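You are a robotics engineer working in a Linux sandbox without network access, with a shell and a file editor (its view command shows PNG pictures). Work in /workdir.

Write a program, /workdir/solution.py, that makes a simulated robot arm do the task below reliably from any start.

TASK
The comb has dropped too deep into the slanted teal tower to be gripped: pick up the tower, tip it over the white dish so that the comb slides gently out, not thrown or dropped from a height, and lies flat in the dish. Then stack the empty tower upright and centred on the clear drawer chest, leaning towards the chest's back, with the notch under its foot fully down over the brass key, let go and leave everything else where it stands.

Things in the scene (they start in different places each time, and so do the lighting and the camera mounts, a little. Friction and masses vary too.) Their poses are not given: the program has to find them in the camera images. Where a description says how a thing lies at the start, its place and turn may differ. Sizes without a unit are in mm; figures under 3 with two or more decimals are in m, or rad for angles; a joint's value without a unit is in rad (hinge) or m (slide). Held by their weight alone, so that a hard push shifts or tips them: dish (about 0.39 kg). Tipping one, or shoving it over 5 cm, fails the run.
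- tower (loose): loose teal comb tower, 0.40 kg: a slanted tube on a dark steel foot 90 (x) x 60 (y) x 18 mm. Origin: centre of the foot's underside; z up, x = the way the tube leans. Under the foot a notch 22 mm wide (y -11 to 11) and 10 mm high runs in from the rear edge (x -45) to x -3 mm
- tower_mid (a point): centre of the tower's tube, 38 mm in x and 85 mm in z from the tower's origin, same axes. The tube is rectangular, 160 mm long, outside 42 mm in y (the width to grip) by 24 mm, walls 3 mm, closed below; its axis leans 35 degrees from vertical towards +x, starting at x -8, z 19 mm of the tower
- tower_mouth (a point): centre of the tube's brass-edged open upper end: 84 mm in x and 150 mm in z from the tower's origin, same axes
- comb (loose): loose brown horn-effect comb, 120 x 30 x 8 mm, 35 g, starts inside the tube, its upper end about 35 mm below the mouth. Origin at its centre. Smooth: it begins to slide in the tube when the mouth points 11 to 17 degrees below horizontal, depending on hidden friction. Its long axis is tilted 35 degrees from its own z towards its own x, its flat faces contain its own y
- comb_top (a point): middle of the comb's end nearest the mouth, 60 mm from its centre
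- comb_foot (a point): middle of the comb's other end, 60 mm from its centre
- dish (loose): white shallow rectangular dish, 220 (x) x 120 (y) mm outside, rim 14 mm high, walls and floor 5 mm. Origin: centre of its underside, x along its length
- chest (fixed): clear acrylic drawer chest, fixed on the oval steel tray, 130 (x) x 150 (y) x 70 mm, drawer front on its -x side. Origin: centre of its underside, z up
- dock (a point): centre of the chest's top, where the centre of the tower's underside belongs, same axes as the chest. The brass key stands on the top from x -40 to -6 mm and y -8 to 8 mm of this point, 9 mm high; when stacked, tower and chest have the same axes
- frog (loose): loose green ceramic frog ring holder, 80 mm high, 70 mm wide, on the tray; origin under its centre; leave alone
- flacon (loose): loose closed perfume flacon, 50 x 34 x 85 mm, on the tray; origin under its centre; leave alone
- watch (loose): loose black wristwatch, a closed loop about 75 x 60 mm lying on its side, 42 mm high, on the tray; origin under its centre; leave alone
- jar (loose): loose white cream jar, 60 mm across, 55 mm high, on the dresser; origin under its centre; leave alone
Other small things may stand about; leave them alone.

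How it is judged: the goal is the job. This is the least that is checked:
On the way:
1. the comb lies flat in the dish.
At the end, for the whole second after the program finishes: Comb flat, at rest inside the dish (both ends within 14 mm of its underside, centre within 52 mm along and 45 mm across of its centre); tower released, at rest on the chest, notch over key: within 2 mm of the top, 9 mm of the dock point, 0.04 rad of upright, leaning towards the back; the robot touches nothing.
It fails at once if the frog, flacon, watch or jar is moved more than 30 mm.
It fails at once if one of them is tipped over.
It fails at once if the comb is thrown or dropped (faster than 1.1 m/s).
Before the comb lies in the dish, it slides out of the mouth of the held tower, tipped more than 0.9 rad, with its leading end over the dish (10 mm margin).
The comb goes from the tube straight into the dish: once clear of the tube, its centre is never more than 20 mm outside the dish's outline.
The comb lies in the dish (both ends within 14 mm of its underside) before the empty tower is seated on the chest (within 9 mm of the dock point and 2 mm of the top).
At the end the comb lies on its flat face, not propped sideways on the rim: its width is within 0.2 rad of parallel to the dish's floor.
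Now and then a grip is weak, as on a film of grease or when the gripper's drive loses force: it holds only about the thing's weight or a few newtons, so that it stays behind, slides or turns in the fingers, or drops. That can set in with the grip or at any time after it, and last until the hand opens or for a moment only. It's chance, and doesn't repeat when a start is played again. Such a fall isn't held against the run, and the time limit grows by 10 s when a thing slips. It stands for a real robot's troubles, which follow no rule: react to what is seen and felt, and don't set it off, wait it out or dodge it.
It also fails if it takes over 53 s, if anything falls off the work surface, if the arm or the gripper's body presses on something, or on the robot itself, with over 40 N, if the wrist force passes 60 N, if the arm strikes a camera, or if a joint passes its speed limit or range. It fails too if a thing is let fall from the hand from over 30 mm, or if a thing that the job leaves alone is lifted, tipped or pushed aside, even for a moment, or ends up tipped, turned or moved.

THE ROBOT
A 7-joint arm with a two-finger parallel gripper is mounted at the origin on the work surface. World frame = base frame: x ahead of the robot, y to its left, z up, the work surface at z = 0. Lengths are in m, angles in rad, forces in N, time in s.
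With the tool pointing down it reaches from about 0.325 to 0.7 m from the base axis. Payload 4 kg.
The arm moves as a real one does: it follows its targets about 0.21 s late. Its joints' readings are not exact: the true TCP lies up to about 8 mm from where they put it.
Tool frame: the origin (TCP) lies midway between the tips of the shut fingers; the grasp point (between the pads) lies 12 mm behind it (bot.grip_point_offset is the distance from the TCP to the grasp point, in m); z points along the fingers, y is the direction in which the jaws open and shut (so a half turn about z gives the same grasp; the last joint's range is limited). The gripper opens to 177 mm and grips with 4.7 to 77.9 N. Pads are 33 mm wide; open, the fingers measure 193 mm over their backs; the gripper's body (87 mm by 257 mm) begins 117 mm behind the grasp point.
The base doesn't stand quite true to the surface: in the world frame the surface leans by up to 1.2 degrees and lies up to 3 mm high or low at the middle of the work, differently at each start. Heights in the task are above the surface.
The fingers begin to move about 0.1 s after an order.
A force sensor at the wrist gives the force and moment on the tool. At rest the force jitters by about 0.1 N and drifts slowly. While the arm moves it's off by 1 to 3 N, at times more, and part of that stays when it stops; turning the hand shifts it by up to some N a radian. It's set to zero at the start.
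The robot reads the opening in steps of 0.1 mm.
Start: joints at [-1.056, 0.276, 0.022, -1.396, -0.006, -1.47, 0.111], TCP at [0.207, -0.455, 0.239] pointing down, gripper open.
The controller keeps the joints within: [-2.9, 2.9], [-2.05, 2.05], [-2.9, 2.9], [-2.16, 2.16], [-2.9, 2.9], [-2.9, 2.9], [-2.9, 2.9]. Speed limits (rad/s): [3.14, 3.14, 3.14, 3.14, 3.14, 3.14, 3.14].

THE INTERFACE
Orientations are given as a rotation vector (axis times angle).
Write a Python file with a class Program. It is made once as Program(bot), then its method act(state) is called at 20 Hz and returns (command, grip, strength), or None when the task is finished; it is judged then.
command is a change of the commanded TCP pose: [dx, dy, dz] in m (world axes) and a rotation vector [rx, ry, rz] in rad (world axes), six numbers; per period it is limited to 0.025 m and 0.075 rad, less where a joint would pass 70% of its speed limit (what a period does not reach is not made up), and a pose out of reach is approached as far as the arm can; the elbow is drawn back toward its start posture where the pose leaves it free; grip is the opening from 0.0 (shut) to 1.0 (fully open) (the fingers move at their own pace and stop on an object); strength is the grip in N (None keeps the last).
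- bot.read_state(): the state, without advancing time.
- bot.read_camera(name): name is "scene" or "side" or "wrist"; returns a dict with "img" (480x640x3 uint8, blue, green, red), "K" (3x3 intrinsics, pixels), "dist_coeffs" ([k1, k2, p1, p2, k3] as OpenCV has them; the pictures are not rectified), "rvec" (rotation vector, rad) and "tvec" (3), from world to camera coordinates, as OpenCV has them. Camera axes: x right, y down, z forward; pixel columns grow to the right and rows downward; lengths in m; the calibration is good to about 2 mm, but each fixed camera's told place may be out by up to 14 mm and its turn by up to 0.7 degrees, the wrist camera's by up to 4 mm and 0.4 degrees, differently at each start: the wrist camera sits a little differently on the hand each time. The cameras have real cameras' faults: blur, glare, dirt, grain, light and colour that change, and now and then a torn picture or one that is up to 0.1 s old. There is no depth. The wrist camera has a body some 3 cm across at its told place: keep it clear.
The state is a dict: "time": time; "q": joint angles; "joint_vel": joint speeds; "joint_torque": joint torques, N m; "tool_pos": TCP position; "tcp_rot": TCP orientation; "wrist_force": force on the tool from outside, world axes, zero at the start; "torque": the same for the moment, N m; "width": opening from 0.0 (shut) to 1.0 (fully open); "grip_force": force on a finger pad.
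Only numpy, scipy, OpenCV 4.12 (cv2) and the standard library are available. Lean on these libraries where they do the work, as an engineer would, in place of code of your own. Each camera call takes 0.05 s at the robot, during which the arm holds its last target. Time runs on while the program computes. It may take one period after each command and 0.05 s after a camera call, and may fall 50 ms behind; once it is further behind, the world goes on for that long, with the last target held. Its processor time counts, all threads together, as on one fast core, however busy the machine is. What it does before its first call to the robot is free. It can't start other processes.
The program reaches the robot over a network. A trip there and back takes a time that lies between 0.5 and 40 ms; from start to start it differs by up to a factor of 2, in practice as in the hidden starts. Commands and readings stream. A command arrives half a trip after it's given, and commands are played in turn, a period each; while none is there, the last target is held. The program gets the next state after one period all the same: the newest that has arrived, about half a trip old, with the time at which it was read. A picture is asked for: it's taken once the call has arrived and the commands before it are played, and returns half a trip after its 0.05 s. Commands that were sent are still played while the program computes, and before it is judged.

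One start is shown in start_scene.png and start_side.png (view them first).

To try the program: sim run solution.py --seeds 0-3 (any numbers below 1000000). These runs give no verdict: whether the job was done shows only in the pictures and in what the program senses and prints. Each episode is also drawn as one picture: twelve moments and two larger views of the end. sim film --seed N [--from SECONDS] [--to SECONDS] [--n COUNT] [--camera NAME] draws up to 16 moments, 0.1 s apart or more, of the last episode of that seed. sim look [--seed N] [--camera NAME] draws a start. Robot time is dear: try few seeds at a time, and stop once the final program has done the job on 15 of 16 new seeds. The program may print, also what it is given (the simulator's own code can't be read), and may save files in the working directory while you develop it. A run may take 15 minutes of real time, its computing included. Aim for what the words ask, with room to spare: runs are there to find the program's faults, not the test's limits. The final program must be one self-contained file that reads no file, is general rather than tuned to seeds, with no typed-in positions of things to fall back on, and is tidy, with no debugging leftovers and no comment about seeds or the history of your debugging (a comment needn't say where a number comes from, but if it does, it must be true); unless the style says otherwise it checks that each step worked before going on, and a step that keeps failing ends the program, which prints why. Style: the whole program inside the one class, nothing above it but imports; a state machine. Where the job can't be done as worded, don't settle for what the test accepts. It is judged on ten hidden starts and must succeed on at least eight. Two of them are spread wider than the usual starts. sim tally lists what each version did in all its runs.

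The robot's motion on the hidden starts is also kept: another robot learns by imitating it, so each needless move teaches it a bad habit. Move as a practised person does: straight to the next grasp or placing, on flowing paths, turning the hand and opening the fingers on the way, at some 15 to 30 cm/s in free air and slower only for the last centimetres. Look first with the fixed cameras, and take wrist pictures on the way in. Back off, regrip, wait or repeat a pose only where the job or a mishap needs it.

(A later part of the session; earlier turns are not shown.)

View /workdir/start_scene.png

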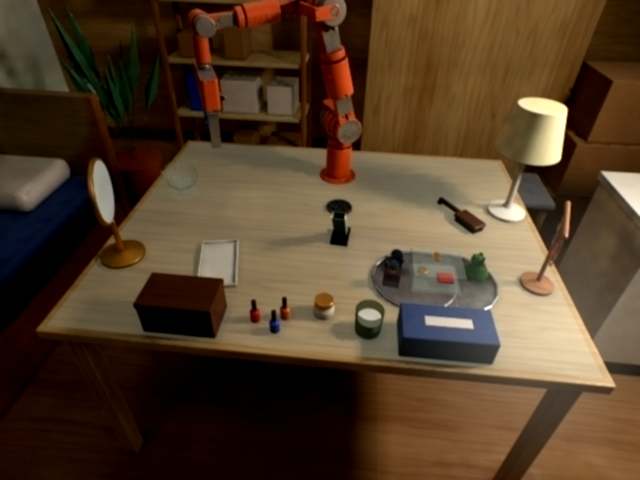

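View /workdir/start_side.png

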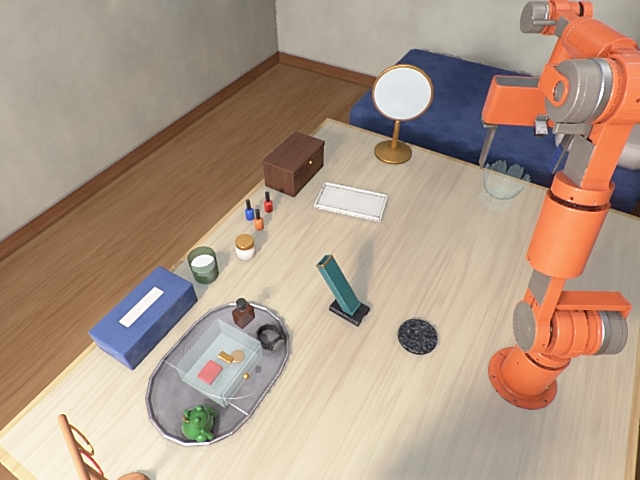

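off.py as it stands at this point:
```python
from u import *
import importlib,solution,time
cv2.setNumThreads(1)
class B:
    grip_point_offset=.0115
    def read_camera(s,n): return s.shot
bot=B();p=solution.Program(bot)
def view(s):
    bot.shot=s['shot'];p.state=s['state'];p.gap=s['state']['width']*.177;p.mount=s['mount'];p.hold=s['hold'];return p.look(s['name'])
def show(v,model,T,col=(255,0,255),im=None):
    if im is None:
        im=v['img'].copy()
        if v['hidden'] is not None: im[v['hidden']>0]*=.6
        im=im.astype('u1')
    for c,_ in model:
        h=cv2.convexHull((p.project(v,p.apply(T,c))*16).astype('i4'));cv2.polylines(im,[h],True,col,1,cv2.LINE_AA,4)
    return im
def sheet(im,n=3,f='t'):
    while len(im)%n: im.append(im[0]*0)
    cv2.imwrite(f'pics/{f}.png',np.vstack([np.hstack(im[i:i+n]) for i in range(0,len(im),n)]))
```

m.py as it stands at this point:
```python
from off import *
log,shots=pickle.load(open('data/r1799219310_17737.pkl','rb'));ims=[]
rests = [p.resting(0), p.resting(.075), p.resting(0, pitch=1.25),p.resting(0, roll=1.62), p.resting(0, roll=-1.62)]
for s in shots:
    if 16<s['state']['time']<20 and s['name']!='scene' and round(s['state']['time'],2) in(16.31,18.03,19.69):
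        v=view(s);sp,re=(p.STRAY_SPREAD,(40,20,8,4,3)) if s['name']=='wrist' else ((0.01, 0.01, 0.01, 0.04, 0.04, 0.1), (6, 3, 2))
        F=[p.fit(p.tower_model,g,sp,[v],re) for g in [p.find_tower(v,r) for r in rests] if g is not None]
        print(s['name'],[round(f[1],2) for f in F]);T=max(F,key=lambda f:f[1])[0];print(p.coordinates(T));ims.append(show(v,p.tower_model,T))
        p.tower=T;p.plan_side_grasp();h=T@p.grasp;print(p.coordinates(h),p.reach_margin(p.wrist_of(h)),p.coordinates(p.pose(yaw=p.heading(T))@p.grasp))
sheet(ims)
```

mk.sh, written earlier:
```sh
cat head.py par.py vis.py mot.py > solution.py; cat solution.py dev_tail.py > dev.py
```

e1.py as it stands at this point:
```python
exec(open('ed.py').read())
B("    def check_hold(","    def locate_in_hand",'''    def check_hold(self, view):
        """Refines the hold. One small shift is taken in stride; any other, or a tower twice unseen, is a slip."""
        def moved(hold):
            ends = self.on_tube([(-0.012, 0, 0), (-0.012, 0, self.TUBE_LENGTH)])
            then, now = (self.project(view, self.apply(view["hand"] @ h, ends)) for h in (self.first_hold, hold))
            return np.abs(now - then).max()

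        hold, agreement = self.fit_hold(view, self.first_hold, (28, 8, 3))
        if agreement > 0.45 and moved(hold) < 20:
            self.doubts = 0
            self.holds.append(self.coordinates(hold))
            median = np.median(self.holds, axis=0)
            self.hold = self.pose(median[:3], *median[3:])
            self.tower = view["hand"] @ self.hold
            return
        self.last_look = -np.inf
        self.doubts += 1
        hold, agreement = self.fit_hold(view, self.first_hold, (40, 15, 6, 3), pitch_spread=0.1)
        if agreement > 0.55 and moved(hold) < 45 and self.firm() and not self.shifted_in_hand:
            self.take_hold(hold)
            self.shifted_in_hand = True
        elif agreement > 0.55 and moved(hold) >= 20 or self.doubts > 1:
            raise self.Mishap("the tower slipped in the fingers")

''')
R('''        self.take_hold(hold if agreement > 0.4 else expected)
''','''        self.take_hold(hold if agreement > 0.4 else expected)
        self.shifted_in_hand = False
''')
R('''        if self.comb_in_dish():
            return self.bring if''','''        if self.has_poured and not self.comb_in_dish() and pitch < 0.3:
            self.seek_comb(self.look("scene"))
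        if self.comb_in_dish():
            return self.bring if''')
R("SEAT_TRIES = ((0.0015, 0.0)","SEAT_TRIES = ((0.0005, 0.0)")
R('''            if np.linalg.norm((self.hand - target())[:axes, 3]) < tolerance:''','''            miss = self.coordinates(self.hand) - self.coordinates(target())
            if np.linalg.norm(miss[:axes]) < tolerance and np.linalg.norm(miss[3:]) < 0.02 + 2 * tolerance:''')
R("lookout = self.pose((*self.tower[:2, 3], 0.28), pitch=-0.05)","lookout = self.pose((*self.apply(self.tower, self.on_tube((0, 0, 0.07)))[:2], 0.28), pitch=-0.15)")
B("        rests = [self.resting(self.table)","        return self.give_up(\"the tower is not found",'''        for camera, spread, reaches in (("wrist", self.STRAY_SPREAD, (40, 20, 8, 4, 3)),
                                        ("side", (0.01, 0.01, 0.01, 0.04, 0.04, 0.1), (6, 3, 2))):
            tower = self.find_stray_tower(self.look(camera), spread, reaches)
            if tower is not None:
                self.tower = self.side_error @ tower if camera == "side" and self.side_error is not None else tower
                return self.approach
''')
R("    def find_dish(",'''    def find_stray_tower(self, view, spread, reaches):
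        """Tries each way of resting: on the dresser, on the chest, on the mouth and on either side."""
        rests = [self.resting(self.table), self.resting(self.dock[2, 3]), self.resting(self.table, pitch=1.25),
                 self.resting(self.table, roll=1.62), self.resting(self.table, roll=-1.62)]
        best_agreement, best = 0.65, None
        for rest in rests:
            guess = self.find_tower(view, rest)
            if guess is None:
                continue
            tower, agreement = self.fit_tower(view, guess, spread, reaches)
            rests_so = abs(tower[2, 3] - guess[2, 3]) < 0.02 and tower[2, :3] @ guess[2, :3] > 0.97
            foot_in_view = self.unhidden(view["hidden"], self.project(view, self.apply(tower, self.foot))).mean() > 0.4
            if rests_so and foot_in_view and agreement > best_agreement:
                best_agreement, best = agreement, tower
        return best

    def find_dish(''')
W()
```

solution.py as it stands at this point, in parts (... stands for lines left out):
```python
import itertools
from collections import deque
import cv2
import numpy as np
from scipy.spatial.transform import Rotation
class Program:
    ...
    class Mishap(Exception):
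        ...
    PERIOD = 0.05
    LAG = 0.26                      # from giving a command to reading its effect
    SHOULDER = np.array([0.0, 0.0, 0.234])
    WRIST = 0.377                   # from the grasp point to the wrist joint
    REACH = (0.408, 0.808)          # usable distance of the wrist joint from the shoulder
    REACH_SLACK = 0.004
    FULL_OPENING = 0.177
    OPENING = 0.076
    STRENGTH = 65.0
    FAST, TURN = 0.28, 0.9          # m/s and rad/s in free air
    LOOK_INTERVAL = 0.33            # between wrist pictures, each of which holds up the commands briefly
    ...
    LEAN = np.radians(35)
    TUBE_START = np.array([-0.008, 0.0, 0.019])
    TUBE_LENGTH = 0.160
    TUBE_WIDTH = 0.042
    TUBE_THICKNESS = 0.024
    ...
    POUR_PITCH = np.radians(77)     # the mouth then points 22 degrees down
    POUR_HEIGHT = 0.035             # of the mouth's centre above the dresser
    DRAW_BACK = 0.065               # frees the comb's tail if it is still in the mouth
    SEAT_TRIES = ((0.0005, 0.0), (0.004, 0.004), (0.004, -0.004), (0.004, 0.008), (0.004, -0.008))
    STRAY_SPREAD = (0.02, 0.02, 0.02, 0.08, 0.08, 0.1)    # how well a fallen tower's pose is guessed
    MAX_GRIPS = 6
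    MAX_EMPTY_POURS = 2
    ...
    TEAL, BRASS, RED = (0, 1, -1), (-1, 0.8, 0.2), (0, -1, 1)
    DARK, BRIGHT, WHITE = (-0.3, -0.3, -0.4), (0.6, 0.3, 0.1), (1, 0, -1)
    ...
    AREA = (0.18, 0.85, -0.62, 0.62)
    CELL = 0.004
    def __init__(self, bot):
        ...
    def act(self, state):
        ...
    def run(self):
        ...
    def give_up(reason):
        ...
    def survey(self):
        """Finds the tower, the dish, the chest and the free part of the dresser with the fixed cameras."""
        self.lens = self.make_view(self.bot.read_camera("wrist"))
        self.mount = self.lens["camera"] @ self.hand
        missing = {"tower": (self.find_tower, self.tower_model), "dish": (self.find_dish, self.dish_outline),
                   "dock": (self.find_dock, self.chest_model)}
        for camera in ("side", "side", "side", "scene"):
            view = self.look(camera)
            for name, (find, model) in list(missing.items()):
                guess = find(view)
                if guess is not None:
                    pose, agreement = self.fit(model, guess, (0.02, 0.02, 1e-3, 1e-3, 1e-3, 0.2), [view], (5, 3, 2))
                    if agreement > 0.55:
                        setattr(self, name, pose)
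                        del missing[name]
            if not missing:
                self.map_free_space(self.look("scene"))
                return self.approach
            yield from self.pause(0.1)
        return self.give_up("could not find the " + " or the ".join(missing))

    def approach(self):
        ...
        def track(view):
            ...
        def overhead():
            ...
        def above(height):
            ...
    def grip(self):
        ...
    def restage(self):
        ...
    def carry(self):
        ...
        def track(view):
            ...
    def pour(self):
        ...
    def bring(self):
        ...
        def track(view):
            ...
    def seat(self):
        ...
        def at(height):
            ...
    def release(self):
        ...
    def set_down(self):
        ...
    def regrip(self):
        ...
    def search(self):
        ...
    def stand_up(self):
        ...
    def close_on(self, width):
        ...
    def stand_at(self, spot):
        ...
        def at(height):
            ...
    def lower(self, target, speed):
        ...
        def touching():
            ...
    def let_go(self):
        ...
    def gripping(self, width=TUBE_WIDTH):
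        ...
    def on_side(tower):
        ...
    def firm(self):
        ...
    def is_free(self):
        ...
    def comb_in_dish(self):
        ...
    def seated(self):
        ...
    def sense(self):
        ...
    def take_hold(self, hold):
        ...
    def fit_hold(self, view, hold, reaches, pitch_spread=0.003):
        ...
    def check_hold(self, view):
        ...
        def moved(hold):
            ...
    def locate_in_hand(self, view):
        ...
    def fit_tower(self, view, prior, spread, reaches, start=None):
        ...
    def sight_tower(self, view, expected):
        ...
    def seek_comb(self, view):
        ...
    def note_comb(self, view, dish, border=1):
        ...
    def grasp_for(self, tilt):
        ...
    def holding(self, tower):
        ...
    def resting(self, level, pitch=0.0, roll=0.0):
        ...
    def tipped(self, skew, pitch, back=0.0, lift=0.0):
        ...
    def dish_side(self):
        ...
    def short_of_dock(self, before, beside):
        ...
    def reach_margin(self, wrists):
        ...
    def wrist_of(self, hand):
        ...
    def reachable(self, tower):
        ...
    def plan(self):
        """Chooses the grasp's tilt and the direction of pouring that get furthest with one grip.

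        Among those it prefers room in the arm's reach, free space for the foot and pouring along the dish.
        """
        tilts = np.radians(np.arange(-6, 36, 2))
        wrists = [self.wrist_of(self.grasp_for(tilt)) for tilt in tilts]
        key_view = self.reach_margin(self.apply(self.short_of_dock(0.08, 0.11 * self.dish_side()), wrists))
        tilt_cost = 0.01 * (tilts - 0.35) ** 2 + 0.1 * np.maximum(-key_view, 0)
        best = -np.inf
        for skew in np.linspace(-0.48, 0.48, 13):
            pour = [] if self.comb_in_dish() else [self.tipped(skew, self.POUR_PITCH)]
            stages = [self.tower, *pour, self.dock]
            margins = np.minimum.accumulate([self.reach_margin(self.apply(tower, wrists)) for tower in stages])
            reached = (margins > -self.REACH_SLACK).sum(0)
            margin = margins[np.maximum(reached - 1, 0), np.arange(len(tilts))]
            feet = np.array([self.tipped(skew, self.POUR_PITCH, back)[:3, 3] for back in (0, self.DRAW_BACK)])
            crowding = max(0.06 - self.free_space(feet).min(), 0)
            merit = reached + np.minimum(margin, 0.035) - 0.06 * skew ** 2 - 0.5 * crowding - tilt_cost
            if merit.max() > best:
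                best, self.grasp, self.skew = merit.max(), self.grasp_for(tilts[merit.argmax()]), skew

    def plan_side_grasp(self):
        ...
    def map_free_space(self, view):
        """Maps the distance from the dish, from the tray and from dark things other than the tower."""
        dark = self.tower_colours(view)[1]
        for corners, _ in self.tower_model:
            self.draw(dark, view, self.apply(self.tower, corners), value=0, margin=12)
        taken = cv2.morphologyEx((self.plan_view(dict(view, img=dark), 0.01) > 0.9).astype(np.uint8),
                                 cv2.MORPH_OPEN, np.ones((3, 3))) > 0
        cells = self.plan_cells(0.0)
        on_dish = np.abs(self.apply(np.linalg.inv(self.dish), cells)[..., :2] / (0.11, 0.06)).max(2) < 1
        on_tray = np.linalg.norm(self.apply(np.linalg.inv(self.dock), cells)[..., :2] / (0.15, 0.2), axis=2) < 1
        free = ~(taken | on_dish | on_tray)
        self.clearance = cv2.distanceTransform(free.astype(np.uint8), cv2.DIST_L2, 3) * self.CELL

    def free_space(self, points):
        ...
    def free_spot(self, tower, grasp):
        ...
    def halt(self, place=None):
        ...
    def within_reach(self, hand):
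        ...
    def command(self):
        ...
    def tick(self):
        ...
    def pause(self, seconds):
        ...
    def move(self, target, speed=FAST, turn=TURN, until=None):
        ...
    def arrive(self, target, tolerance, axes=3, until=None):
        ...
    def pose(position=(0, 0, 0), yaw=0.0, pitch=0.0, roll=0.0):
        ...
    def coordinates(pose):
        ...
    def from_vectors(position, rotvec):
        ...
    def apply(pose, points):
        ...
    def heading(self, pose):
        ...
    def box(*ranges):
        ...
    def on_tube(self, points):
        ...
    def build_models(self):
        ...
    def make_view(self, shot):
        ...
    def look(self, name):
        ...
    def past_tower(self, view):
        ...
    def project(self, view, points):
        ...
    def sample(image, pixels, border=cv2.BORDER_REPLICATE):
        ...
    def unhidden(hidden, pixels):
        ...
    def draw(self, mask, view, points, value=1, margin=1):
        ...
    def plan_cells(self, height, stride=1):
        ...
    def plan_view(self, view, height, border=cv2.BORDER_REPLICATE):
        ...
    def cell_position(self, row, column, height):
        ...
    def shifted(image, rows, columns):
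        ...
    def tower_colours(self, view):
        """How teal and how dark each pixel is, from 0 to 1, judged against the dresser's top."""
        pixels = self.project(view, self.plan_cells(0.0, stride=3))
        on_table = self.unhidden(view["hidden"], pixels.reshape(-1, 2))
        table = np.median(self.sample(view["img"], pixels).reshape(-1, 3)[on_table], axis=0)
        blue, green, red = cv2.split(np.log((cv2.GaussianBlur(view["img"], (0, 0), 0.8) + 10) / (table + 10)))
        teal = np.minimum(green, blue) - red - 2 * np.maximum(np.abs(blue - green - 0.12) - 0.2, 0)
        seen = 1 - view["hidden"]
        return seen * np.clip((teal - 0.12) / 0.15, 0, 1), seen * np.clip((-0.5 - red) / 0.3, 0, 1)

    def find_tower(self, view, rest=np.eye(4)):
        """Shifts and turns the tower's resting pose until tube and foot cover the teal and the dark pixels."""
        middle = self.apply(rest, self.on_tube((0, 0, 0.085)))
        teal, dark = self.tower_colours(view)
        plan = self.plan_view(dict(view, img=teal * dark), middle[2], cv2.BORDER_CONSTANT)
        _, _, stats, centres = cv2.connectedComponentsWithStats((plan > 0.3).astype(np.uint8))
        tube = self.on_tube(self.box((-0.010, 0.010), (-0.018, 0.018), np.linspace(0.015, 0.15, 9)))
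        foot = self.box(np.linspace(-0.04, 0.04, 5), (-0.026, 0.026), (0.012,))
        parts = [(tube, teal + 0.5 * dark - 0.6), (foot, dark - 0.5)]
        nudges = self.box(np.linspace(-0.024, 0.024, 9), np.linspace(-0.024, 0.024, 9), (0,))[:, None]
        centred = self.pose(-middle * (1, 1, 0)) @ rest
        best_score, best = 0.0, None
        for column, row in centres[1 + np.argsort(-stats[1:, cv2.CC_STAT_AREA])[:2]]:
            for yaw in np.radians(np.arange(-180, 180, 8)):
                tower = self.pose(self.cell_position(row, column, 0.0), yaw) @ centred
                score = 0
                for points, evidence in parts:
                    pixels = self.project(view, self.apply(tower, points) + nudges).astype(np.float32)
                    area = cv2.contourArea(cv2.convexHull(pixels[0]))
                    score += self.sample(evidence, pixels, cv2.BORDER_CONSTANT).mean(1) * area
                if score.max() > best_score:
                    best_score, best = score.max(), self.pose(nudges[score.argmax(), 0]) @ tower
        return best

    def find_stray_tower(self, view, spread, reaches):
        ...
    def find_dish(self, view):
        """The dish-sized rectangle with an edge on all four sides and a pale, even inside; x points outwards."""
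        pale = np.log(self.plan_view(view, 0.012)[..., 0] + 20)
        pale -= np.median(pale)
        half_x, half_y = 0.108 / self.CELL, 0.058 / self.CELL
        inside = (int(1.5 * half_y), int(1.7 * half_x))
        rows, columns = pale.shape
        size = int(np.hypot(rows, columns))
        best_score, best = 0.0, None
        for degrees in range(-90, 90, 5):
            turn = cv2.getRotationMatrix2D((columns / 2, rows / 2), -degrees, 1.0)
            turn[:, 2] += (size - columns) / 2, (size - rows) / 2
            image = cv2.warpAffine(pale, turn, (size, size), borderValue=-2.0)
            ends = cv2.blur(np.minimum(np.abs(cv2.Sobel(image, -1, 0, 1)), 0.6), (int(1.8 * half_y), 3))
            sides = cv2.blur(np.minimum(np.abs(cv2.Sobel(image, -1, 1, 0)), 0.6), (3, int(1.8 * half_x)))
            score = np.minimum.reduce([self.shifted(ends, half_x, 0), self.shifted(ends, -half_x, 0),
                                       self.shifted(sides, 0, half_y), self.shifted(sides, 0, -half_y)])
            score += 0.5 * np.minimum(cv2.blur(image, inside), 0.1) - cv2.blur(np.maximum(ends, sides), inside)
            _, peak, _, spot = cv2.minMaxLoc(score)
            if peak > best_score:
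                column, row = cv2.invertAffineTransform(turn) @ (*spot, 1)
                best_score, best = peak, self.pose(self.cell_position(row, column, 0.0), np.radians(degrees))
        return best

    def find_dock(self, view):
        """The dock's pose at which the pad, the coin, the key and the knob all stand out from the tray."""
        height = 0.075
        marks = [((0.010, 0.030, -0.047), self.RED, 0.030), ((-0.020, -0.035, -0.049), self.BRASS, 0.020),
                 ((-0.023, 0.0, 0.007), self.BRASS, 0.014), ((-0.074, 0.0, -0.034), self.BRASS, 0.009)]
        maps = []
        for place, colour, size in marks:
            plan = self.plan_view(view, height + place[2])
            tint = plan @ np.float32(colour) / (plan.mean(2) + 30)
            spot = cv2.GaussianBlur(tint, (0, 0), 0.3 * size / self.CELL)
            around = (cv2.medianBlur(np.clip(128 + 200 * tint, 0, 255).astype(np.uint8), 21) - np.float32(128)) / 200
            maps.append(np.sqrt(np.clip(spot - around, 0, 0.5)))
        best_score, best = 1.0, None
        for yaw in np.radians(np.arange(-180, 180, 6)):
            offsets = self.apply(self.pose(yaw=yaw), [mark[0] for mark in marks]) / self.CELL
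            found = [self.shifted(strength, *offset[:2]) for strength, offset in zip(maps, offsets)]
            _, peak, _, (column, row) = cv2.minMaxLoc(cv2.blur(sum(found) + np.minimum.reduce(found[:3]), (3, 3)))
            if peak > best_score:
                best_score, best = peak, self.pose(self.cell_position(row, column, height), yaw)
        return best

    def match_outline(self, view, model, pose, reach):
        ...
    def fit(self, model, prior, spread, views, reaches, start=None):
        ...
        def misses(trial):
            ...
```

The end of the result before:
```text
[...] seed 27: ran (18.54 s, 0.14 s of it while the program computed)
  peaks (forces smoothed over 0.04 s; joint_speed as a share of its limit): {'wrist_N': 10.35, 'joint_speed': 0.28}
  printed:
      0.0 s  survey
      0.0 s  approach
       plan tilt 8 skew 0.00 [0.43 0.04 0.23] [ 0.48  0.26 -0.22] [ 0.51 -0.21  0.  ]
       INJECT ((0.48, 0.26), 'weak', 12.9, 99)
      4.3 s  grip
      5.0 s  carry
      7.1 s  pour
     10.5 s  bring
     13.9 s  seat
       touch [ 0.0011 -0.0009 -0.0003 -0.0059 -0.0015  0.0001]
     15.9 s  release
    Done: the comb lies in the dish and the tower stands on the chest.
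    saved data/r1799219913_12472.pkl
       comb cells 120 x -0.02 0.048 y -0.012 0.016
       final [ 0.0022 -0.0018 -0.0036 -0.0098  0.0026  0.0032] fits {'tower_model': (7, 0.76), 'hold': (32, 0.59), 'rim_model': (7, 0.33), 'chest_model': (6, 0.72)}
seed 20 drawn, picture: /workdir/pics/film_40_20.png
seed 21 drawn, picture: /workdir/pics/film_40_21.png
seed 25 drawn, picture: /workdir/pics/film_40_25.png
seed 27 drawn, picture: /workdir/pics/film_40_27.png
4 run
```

```bash
cd /workdir; cat > e1.py <<'E'
exec(open('ed.py').read())
B("            feet = np.array","            if merit.max()",'''            track = [self.tipped(skew, 1.08), self.tipped(skew, self.POUR_PITCH, self.DRAW_BACK)]
            room = self.free_space(np.array([tower[:3, 3] for tower in track])).min()
            crowding = 0 if self.comb_in_dish() else max(0.065 - room, 0) + 1.5 * (room < 0.04)
            merit = reached + np.minimum(margin, 0.035) - 0.06 * skew ** 2 - crowding - tilt_cost
''')
W()
E
python3 e1.py; cat > m.py <<'E'
from off import *
S=[(d['side'],d['scene']) for d in D]
for f in sorted(glob.glob('data/r*')):
    sh=pickle.load(open(f,'rb'))[1];S.append(([s for s in sh if s['name']=='side'][0]['shot'],[s for s in sh if s['name']=='scene'][0]['shot']))
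ims=[]
for a,b in S:
    v=p.make_view(a)
    for n,f,m in(('tower',p.find_tower,p.tower_model),('dish',p.find_dish,p.dish_outline),('dock',p.find_dock,p.chest_model)):
        T,q=p.fit(m,f(v),(0.02, 0.02, 1e-3, 1e-3, 1e-3, 0.2), [v], (5, 3, 2));setattr(p,n,T);print('%.2f'%q,end=' ')
    v=p.make_view(b);p.map_free_space(v);p.plan();im=p.plan_view(v,.01);im[p.clearance==0]=im[p.clearance==0]*.5+(127,0,127)
    for T in(p.tipped(p.skew,1.08),p.tipped(p.skew,p.POUR_PITCH,p.DRAW_BACK)):
        c=((T[:2,3]-(p.AREA[0],p.AREA[2]))/p.CELL).astype(int);cv2.circle(im,(int(c[1]),int(c[0])),8,(0,255,0),1)
    p.hold=np.linalg.inv(p.grasp);print(round(p.skew,2),np.degrees(p.coordinates(p.grasp)[4]).round(),p.reachable(p.tipped(p.skew,p.POUR_PITCH)))
    ims.append(cv2.resize(im[::-1,::-1].astype('u1'),None,fx=1.5,fy=1.5))
sheet(ims,4)
E
python3 m.py
cat > i2.py <<'E'

def _carry(s):
    if getattr(s,'did',0): return (yield from _P.carry(s))
    s.did=1;s.guarding=False
    sg=np.sign(s.dish[1,3]);T=s.pose((s.tower[0,3]-.03,s.tower[1,3]+.03*sg,0),.1)@s.resting(s.table+.012,roll=-sg*1.1)
    yield from s.move(lambda:s.holding(s.pose((0,0,.04))@T));yield from s.move(lambda:s.holding(T),.1);yield from s.pause(.6)
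    s.opening=.12;s.tower=T;yield from s.pause(.1)
    up=s.hand@s.pose((0,0,.15));yield from s.move(lambda:up)
    return s.search
_carry.__name__='carry';Program.carry=_carry
E
sh mk.sh i2.py; sim run dev.py --seeds 20,21 | tee o.txt
```

View /workdir/pics/t.png

```text
0.95 1.00 0.99 0.0 -12.0 True
0.95 0.68 1.00 -0.16 -28.0 True
0.94 1.00 1.00 0.48 -22.0 True
0.96 1.00 0.99 0.4 -28.0 True
0.93 0.99 0.98 0.0 -20.0 True
0.95 1.00 1.00 0.08 -28.0 True
0.95 0.89 1.00 -0.16 -28.0 True
0.95 1.00 1.00 -0.48 -34.0 True
0.93 1.00 0.99 0.32 -32.0 True
0.95 0.92 1.00 -0.4 -20.0 True
0.97 0.95 0.97 0.08 -28.0 True
0.35 1.00 1.00 0.0 -20.0 False
0.98 1.00 1.00 0.0 -8.0 True
0.95 0.89 1.00 0.0 -20.0 True
0.96 1.00 1.00 0.0 -16.0 True
0.94 1.00 1.00 -0.24 -12.0 True
seed 20: ran (26.87 s, 0.33 s of it while the program computed)
  peaks (forces smoothed over 0.04 s; joint_speed as a share of its limit): {'wrist_N': 10.94, 'joint_speed': 0.41}
  printed:
      0.0 s  survey
      0.0 s  approach
       plan tilt 12 skew -0.24 [ 0.47 -0.    0.04] [0.54 0.23 0.35] [ 0.59 -0.34 -0.05]
      4.1 s  grip
      4.8 s  carry
      7.8 s  search
     10.3 s  approach
       plan tilt 8 skew -0.16 [0.43 0.04 0.11] [0.52 0.24 0.35] [ 0.58 -0.33 -0.05]
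     12.8 s  grip
     13.4 s  carry
     15.2 s  pour
     18.5 s  bring
     22.1 s  seat
       touch [ 0.0006 -0.0008 -0.0002 -0.0057 -0.0005  0.0001]
     24.1 s  release
    Done: the comb lies in the dish and the tower stands on the chest.
    saved data/r1799220305_22915.pkl
       comb cells 130 x -0.012 0.048 y -0.024 0.012
       final [-0.     -0.0005 -0.0012 -0.008   0.0047  0.0035] fits {'tower_model': (15, 0.27), 'hold': (32, 0.52), 'rim_model': (5, 0.51), 'chest_model': (8, 0.93)}
seed 21: ran (26.62 s, 0.32 s of it while the program computed)
  peaks (forces smoothed over 0.04 s; joint_speed as a share of its limit): {'wrist_N': 22.01, 'joint_speed': 0.26}
  printed:
      0.0 s  survey
      0.0 s  approach
       plan tilt 16 skew 0.00 [ 0.48 -0.    0.42] [ 0.5  -0.22 -0.26] [ 0.53  0.31 -0.03]
      4.2 s  grip
      4.8 s  carry
      8.0 s  search
     10.4 s  approach
       plan tilt 16 skew 0.00 [ 0.47 -0.03  0.11] [ 0.52 -0.22 -0.26] [ 0.54  0.31 -0.03]
     12.8 s  grip
     13.4 s  carry
     15.2 s  pour
     18.6 s  bring
     21.8 s  seat
       touch [ 0.0016 -0.      0.0014  0.0005 -0.0021  0.0009]
     24.0 s  release
    Done: the comb lies in the dish and the tower stands on the chest.
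    saved data/r1799220298_22916.pkl
       comb cells 161 x -0.032 0.048 y -0.016 0.012
       final [ 0.0034 -0.0003 -0.0005  0.0052  0.0042  0.002 ] fits {'tower_model': (15, 0.34), 'hold': (32, 0.68), 'rim_model': (5, 0.5), 'chest_model': (8, 0.89)}
seed 20 drawn, picture: /workdir/pics/film_42_20.png
seed 21 drawn, picture: /workdir/pics/film_42_21.png
2 run
```

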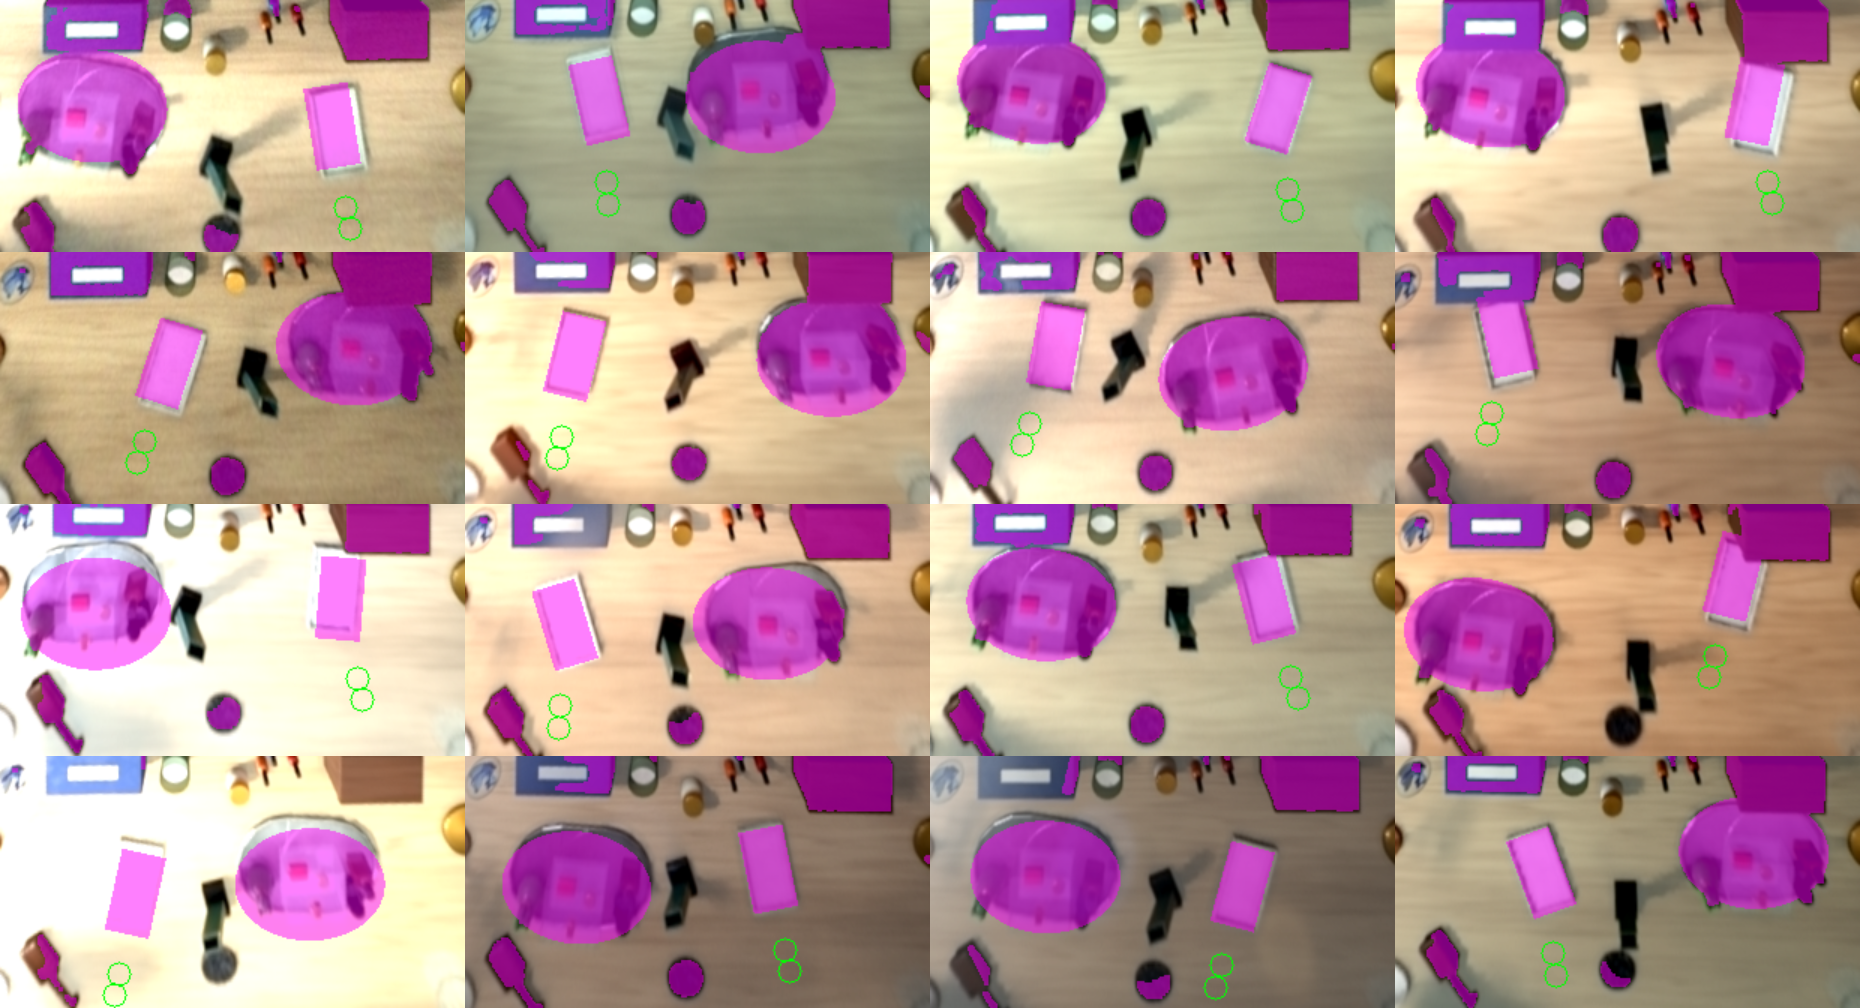

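```bash
cd /workdir; cat > e1.py <<'E'
exec(open('ed.py').read())
R("np.clip((-0.5 - red) / 0.3, 0, 1)","np.clip((-0.5 - np.minimum(red, green)) / 0.3, 0, 1)")
R("0.01) > 0.9)","0.01) > 0.5)")
B("        best_score, best = 0.0, None\n        for column, row in centres","    def find_stray_tower",'''        scored = []
        for column, row in centres[1 + np.argsort(-stats[1:, cv2.CC_STAT_AREA])[:2]]:
            for yaw in np.radians(np.arange(-180, 180, 8)):
                tower = self.pose(self.cell_position(row, column, 0.0), yaw) @ centred
                score = 0
                for points, evidence in parts:
                    pixels = self.project(view, self.apply(tower, points) + nudges).astype(np.float32)
                    area = cv2.contourArea(cv2.convexHull(pixels[0]))
                    score += self.sample(evidence, pixels, cv2.BORDER_CONSTANT).mean(1) * area
                scored.append((score.max(), self.pose(nudges[score.argmax(), 0]) @ tower))
        guesses = []
        for _, tower in sorted(scored, key=lambda pair: -pair[0]):
            if all(np.trace(tower[:3, :3].T @ other[:3, :3]) < 2.9 for other in guesses):
                guesses.append(tower)
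        return guesses[:count]

''')
R('''    def find_tower(self, view, rest=np.eye(4)):
        """Shifts and turns the tower's resting pose until tube and foot cover the teal and the dark pixels."""''','''    def find_tower(self, view, rest=np.eye(4), count=8):
        """Guesses of different yaw at which the resting tower's tube and foot cover teal and dark pixels."""''')
B("        for rest in rests:\n","            rests_so =",'''        for guess in [guess for rest in rests for guess in self.find_tower(view, rest, count=2)]:
            tower, agreement = self.fit_tower(view, guess, spread, reaches)
''')
B("                guess = find(view)","            if not missing",'''                found = [self.fit(model, guess, (0.02, 0.02, 1e-3, 1e-3, 1e-3, 0.2), [view], (6, 4, 3, 2))
                         for guess in find(view)]
                pose, agreement = max(found, key=lambda pair: pair[1], default=(None, 0))
                if agreement > 0.55:
                    setattr(self, name, pose)
                    del missing[name]
''')
R("best_score, best = 0.0, None\n        for degrees","best_score, best = 0.0, []\n        for degrees")
R("peak, self.pose(self.cell_position(row, column, 0.0), np.radians(degrees))","peak, [self.pose(self.cell_position(row, column, 0.0), np.radians(degrees))]")
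R("best_score, best = 1.0, None","best_score, best = 1.0, []")
R("peak, self.pose(self.cell_position(row, column, height), yaw)","peak, [self.pose(self.cell_position(row, column, height), yaw)]")
W()
E
python3 e1.py; cat > m.py <<'E'
from off import *
S=[d[k] for d in D for k in('side','side2')]
for f in sorted(glob.glob('data/r*')+glob.glob('old/r*')):
    sh=pickle.load(open(f,'rb'))[1];S+=[s['shot'] for s in sh if s['name']=='side' and s['state']['time']<1]
for a in S:
    v=p.make_view(a)
    for n,f,m in(('tower',p.find_tower,p.tower_model),('dish',p.find_dish,p.dish_outline),('dock',p.find_dock,p.chest_model)):
        F=[p.fit(m,g,(0.02, 0.02, 1e-3, 1e-3, 1e-3, 0.2), [v], (6,4, 3, 2)) for g in f(v)];T,q=max(F,key=lambda x:x[1]);print(p.coordinates(T)[[0,1,3]].round(3),' '.join('%.2f'%x[1] for x in F),end=' | ')
    print()
E
python3 m.py; sed -i 's/s.table+.012,roll=-sg\*1.1/s.table+.095,roll=-sg*1.35/' i2.py; sh mk.sh i2.py; sim run dev.py --seeds 20,21 | tee o.txt
```

```text
[ 0.451  0.045 -0.382] 0.95 0.95 0.93 0.49 0.32 0.76 0.34 0.19 | [ 0.513 -0.268  0.165] 1.00 | [ 0.567  0.372 -0.091] 0.99 | 
[ 0.451  0.046 -0.381] 0.95 0.95 0.93 0.55 0.32 0.76 0.27 0.17 | [ 0.513 -0.268  0.165] 1.00 | [ 0.567  0.372 -0.091] 0.99 | 
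[ 0.538  0.062 -0.33 ] 0.95 0.95 0.44 0.95 0.32 0.36 0.31 0.30 | [0.581 0.26  0.23 ] 0.68 | [ 0.591 -0.171  0.004] 1.00 | 
[ 0.538  0.061 -0.329] 0.95 0.95 0.39 0.95 0.37 0.33 0.31 0.29 | [0.581 0.26  0.23 ] 0.68 | [ 0.591 -0.171  0.003] 1.00 | 
[0.514 0.069 0.27 ] 0.94 0.93 0.95 0.46 0.31 0.47 0.31 0.28 | [ 0.561 -0.311 -0.313] 1.00 | [ 0.619  0.347 -0.201] 1.00 | 
[0.514 0.069 0.269] 0.94 0.93 0.96 0.55 0.41 0.50 0.30 0.26 | [ 0.56  -0.311 -0.313] 1.00 | [ 0.619  0.347 -0.201] 1.00 | 
[ 0.539 -0.063  0.218] 0.96 0.95 0.95 0.65 0.43 0.51 0.64 0.28 | [ 0.58  -0.341 -0.206] 1.00 | [ 0.608  0.363 -0.186] 0.99 | 
[ 0.539 -0.063  0.226] 0.97 0.96 0.95 0.43 0.94 0.37 0.47 0.33 | [ 0.581 -0.341 -0.203] 1.00 | [ 0.608  0.363 -0.188] 0.99 | 
[ 0.54  -0.039 -0.284] 0.93 0.93 0.39 0.93 0.84 0.31 0.27 0.30 | [ 0.553  0.167 -0.314] 0.99 | [ 0.591 -0.317 -0.1  ] 0.98 | 
[ 0.54  -0.039 -0.268] 0.93 0.93 0.33 0.93 0.83 0.26 0.32 0.32 | [ 0.553  0.167 -0.314] 0.99 | [ 0.591 -0.317 -0.1  ] 0.98 | 
[0.546 0.025 0.47 ] 0.95 0.94 0.95 0.41 0.42 0.80 0.51 0.26 | [ 0.571  0.326 -0.246] 1.00 | [ 0.561 -0.36  -0.012] 1.00 | 
[0.546 0.025 0.448] 0.94 0.95 0.95 0.43 0.39 0.76 0.49 0.26 | [ 0.571  0.326 -0.246] 1.00 | [ 0.561 -0.36  -0.011] 1.00 | 
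[0.583 0.096 0.446] 0.95 0.96 0.95 0.33 0.81 0.32 0.33 0.23 | [ 0.599  0.283 -0.185] 0.89 | [ 0.525 -0.19   0.188] 1.00 | 
[0.583 0.096 0.445] 0.95 0.96 0.95 0.33 0.33 0.84 0.35 0.26 | [ 0.599  0.283 -0.186] 0.91 | [ 0.525 -0.19   0.187] 1.00 | 
[ 0.589  0.004 -0.142] 0.95 0.95 0.96 0.32 0.84 0.35 0.37 0.32 | [0.633 0.318 0.226] 1.00 | [ 0.559 -0.278 -0.197] 1.00 | 
[ 0.589  0.003 -0.117] 0.95 0.95 0.95 0.30 0.85 0.39 0.35 0.28 | [0.633 0.318 0.226] 1.00 | [ 0.559 -0.278 -0.198] 1.00 | 
[ 0.539  0.109 -0.392] 0.94 0.95 0.93 0.30 0.54 0.38 0.39 0.19 | [ 0.597 -0.291 -0.082] 1.00 | [0.557 0.362 0.017] 0.99 | 
[ 0.539  0.109 -0.402] 0.95 0.95 0.94 0.31 0.51 0.37 0.41 0.24 | [ 0.597 -0.291 -0.082] 1.00 | [0.557 0.362 0.017] 0.99 | 
[ 0.497  0.089 -0.201] 0.95 0.95 0.33 0.93 0.37 0.34 0.30 0.28 | [0.527 0.352 0.293] 0.91 | [ 0.53  -0.189 -0.044] 1.00 | 
[ 0.497  0.089 -0.202] 0.95 0.95 0.37 0.94 0.34 0.33 0.31 0.26 | [0.527 0.352 0.293] 0.92 | [ 0.53  -0.189 -0.042] 1.00 | 
[ 0.568 -0.035 -0.049] 0.97 0.97 0.92 0.42 0.38 0.37 0.34 0.31 | [ 0.596 -0.272  0.253] 0.95 | [ 0.582  0.321 -0.116] 0.97 | 
[ 0.568 -0.035 -0.048] 0.97 0.97 0.93 0.32 0.34 0.61 0.36 0.31 | [ 0.596 -0.272  0.256] 0.95 | [ 0.582  0.321 -0.118] 0.99 | 
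[ 0.45  -0.017  0.014] 0.35 0.78 0.34 0.31 0.35 0.83 0.25 0.78 | [ 0.657 -0.287 -0.251] 1.00 | [ 0.502  0.395 -0.145] 1.00 | 
[ 0.45  -0.017  0.036] 0.84 0.38 0.34 0.86 0.30 0.24 0.84 0.23 | [ 0.656 -0.286 -0.258] 1.00 | [ 0.502  0.395 -0.146] 1.00 | 
[0.429 0.037 0.23 ] 0.98 0.98 0.98 0.35 0.41 0.51 0.45 0.33 | [ 0.482  0.257 -0.215] 1.00 | [ 0.507 -0.208  0.005] 1.00 | 
[0.516 0.043 0.326] 0.95 0.94 0.96 0.39 0.29 0.57 0.35 0.27 | [ 0.541 -0.192  0.189] 0.80 | [ 0.499  0.32  -0.113] 1.00 | 
[ 0.482 -0.003  0.424] 0.96 0.94 0.95 0.49 0.40 0.42 0.50 0.39 | [ 0.502 -0.215 -0.264] 1.00 | [ 0.527  0.31  -0.026] 1.00 | 
[ 0.465 -0.001  0.051] 0.95 0.96 0.95 0.40 0.68 0.30 0.38 0.29 | [0.538 0.228 0.352] 1.00 | [ 0.592 -0.339 -0.049] 1.00 | 
[ 0.482 -0.003  0.424] 0.96 0.94 0.95 0.49 0.40 0.42 0.50 0.39 | [ 0.502 -0.215 -0.264] 1.00 | [ 0.527  0.31  -0.026] 1.00 | 
[ 0.465 -0.001  0.051] 0.95 0.96 0.95 0.40 0.68 0.30 0.38 0.29 | [0.538 0.228 0.352] 1.00 | [ 0.592 -0.339 -0.049] 1.00 | 
[ 0.538  0.062 -0.33 ] 0.95 0.95 0.44 0.95 0.32 0.36 0.31 0.30 | [0.581 0.26  0.23 ] 0.68 | [ 0.591 -0.171  0.004] 1.00 | 
[ 0.451  0.045 -0.382] 0.95 0.95 0.93 0.49 0.32 0.76 0.34 0.19 | [ 0.513 -0.268  0.165] 1.00 | [ 0.567  0.372 -0.091] 0.99 | 
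[ 0.497  0.089 -0.201] 0.95 0.95 0.33 0.93 0.37 0.34 0.30 0.28 | [0.527 0.352 0.293] 0.91 | [ 0.53  -0.189 -0.044] 1.00 | 
[ 0.539 -0.063  0.218] 0.96 0.95 0.95 0.65 0.43 0.51 0.64 0.28 | [ 0.58  -0.341 -0.206] 1.00 | [ 0.608  0.363 -0.186] 0.99 | 
[ 0.45  -0.017  0.014] 0.35 0.78 0.34 0.31 0.35 0.83 0.25 0.78 | [ 0.657 -0.287 -0.251] 1.00 | [ 0.502  0.395 -0.145] 1.00 | 
[ 0.45  -0.017 -0.016] 0.89 0.35 0.36 0.66 0.32 0.87 0.20 0.22 | [ 0.658 -0.287 -0.259] 1.00 | [ 0.502  0.395 -0.144] 1.00 | 
[ 0.589  0.004 -0.142] 0.95 0.95 0.96 0.32 0.84 0.35 0.37 0.32 | [0.633 0.318 0.226] 1.00 | [ 0.559 -0.278 -0.197] 1.00 | 
seed 20: stopped at 8.52 s: the arm or the gripper's body pressed on something with over 40 N (arm wrist1 on lamp_c3) (8.52 s, 0.17 s of it while the program computed)
  peaks (forces smoothed over 0.04 s; joint_speed as a share of its limit): {'wrist_N': 5.57, 'joint_speed': 0.38}
  printed:
      0.0 s  survey
      0.0 s  approach
       plan tilt 12 skew -0.24 [ 0.47 -0.    0.05] [0.54 0.23 0.35] [ 0.59 -0.34 -0.05]
      4.2 s  grip
      4.8 s  carry
      8.1 s  search
seed 21: ran (27.34 s, 0.44 s of it while the program computed)
  peaks (forces smoothed over 0.04 s; joint_speed as a share of its limit): {'wrist_N': 7.05, 'joint_speed': 0.44}
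  printed:
      0.0 s  survey
      0.0 s  approach
       plan tilt 16 skew 0.00 [ 0.48 -0.    0.42] [ 0.5  -0.22 -0.26] [ 0.53  0.31 -0.03]
      4.2 s  grip
      4.9 s  carry
      8.2 s  search
     10.9 s  approach
       plan tilt 18 skew 0.00 [ 0.48 -0.05 -0.47] [ 0.52 -0.22 -0.26] [ 0.54  0.31 -0.03]
     13.6 s  grip
     14.2 s  carry
     16.0 s  pour
     19.2 s  bring
     22.5 s  seat
       touch [ 0.0016 -0.0001  0.0015  0.0003 -0.0018  0.0009]
     24.7 s  release
    Done: the comb lies in the dish and the tower stands on the chest.
    saved data/r1799220509_28473.pkl
       comb cells 156 x -0.028 0.048 y -0.02 0.012
       final [ 0.0033 -0.0004 -0.0005  0.0078  0.0066  0.0003] fits {'tower_model': (26, 0.11), 'hold': (32, 0.68), 'rim_model': (5, 0.53), 'chest_model': (8, 0.88)}
seed 20 drawn, picture: /workdir/pics/film_44_20.png
seed 21 drawn, picture: /workdir/pics/film_44_21.png
2 run
```

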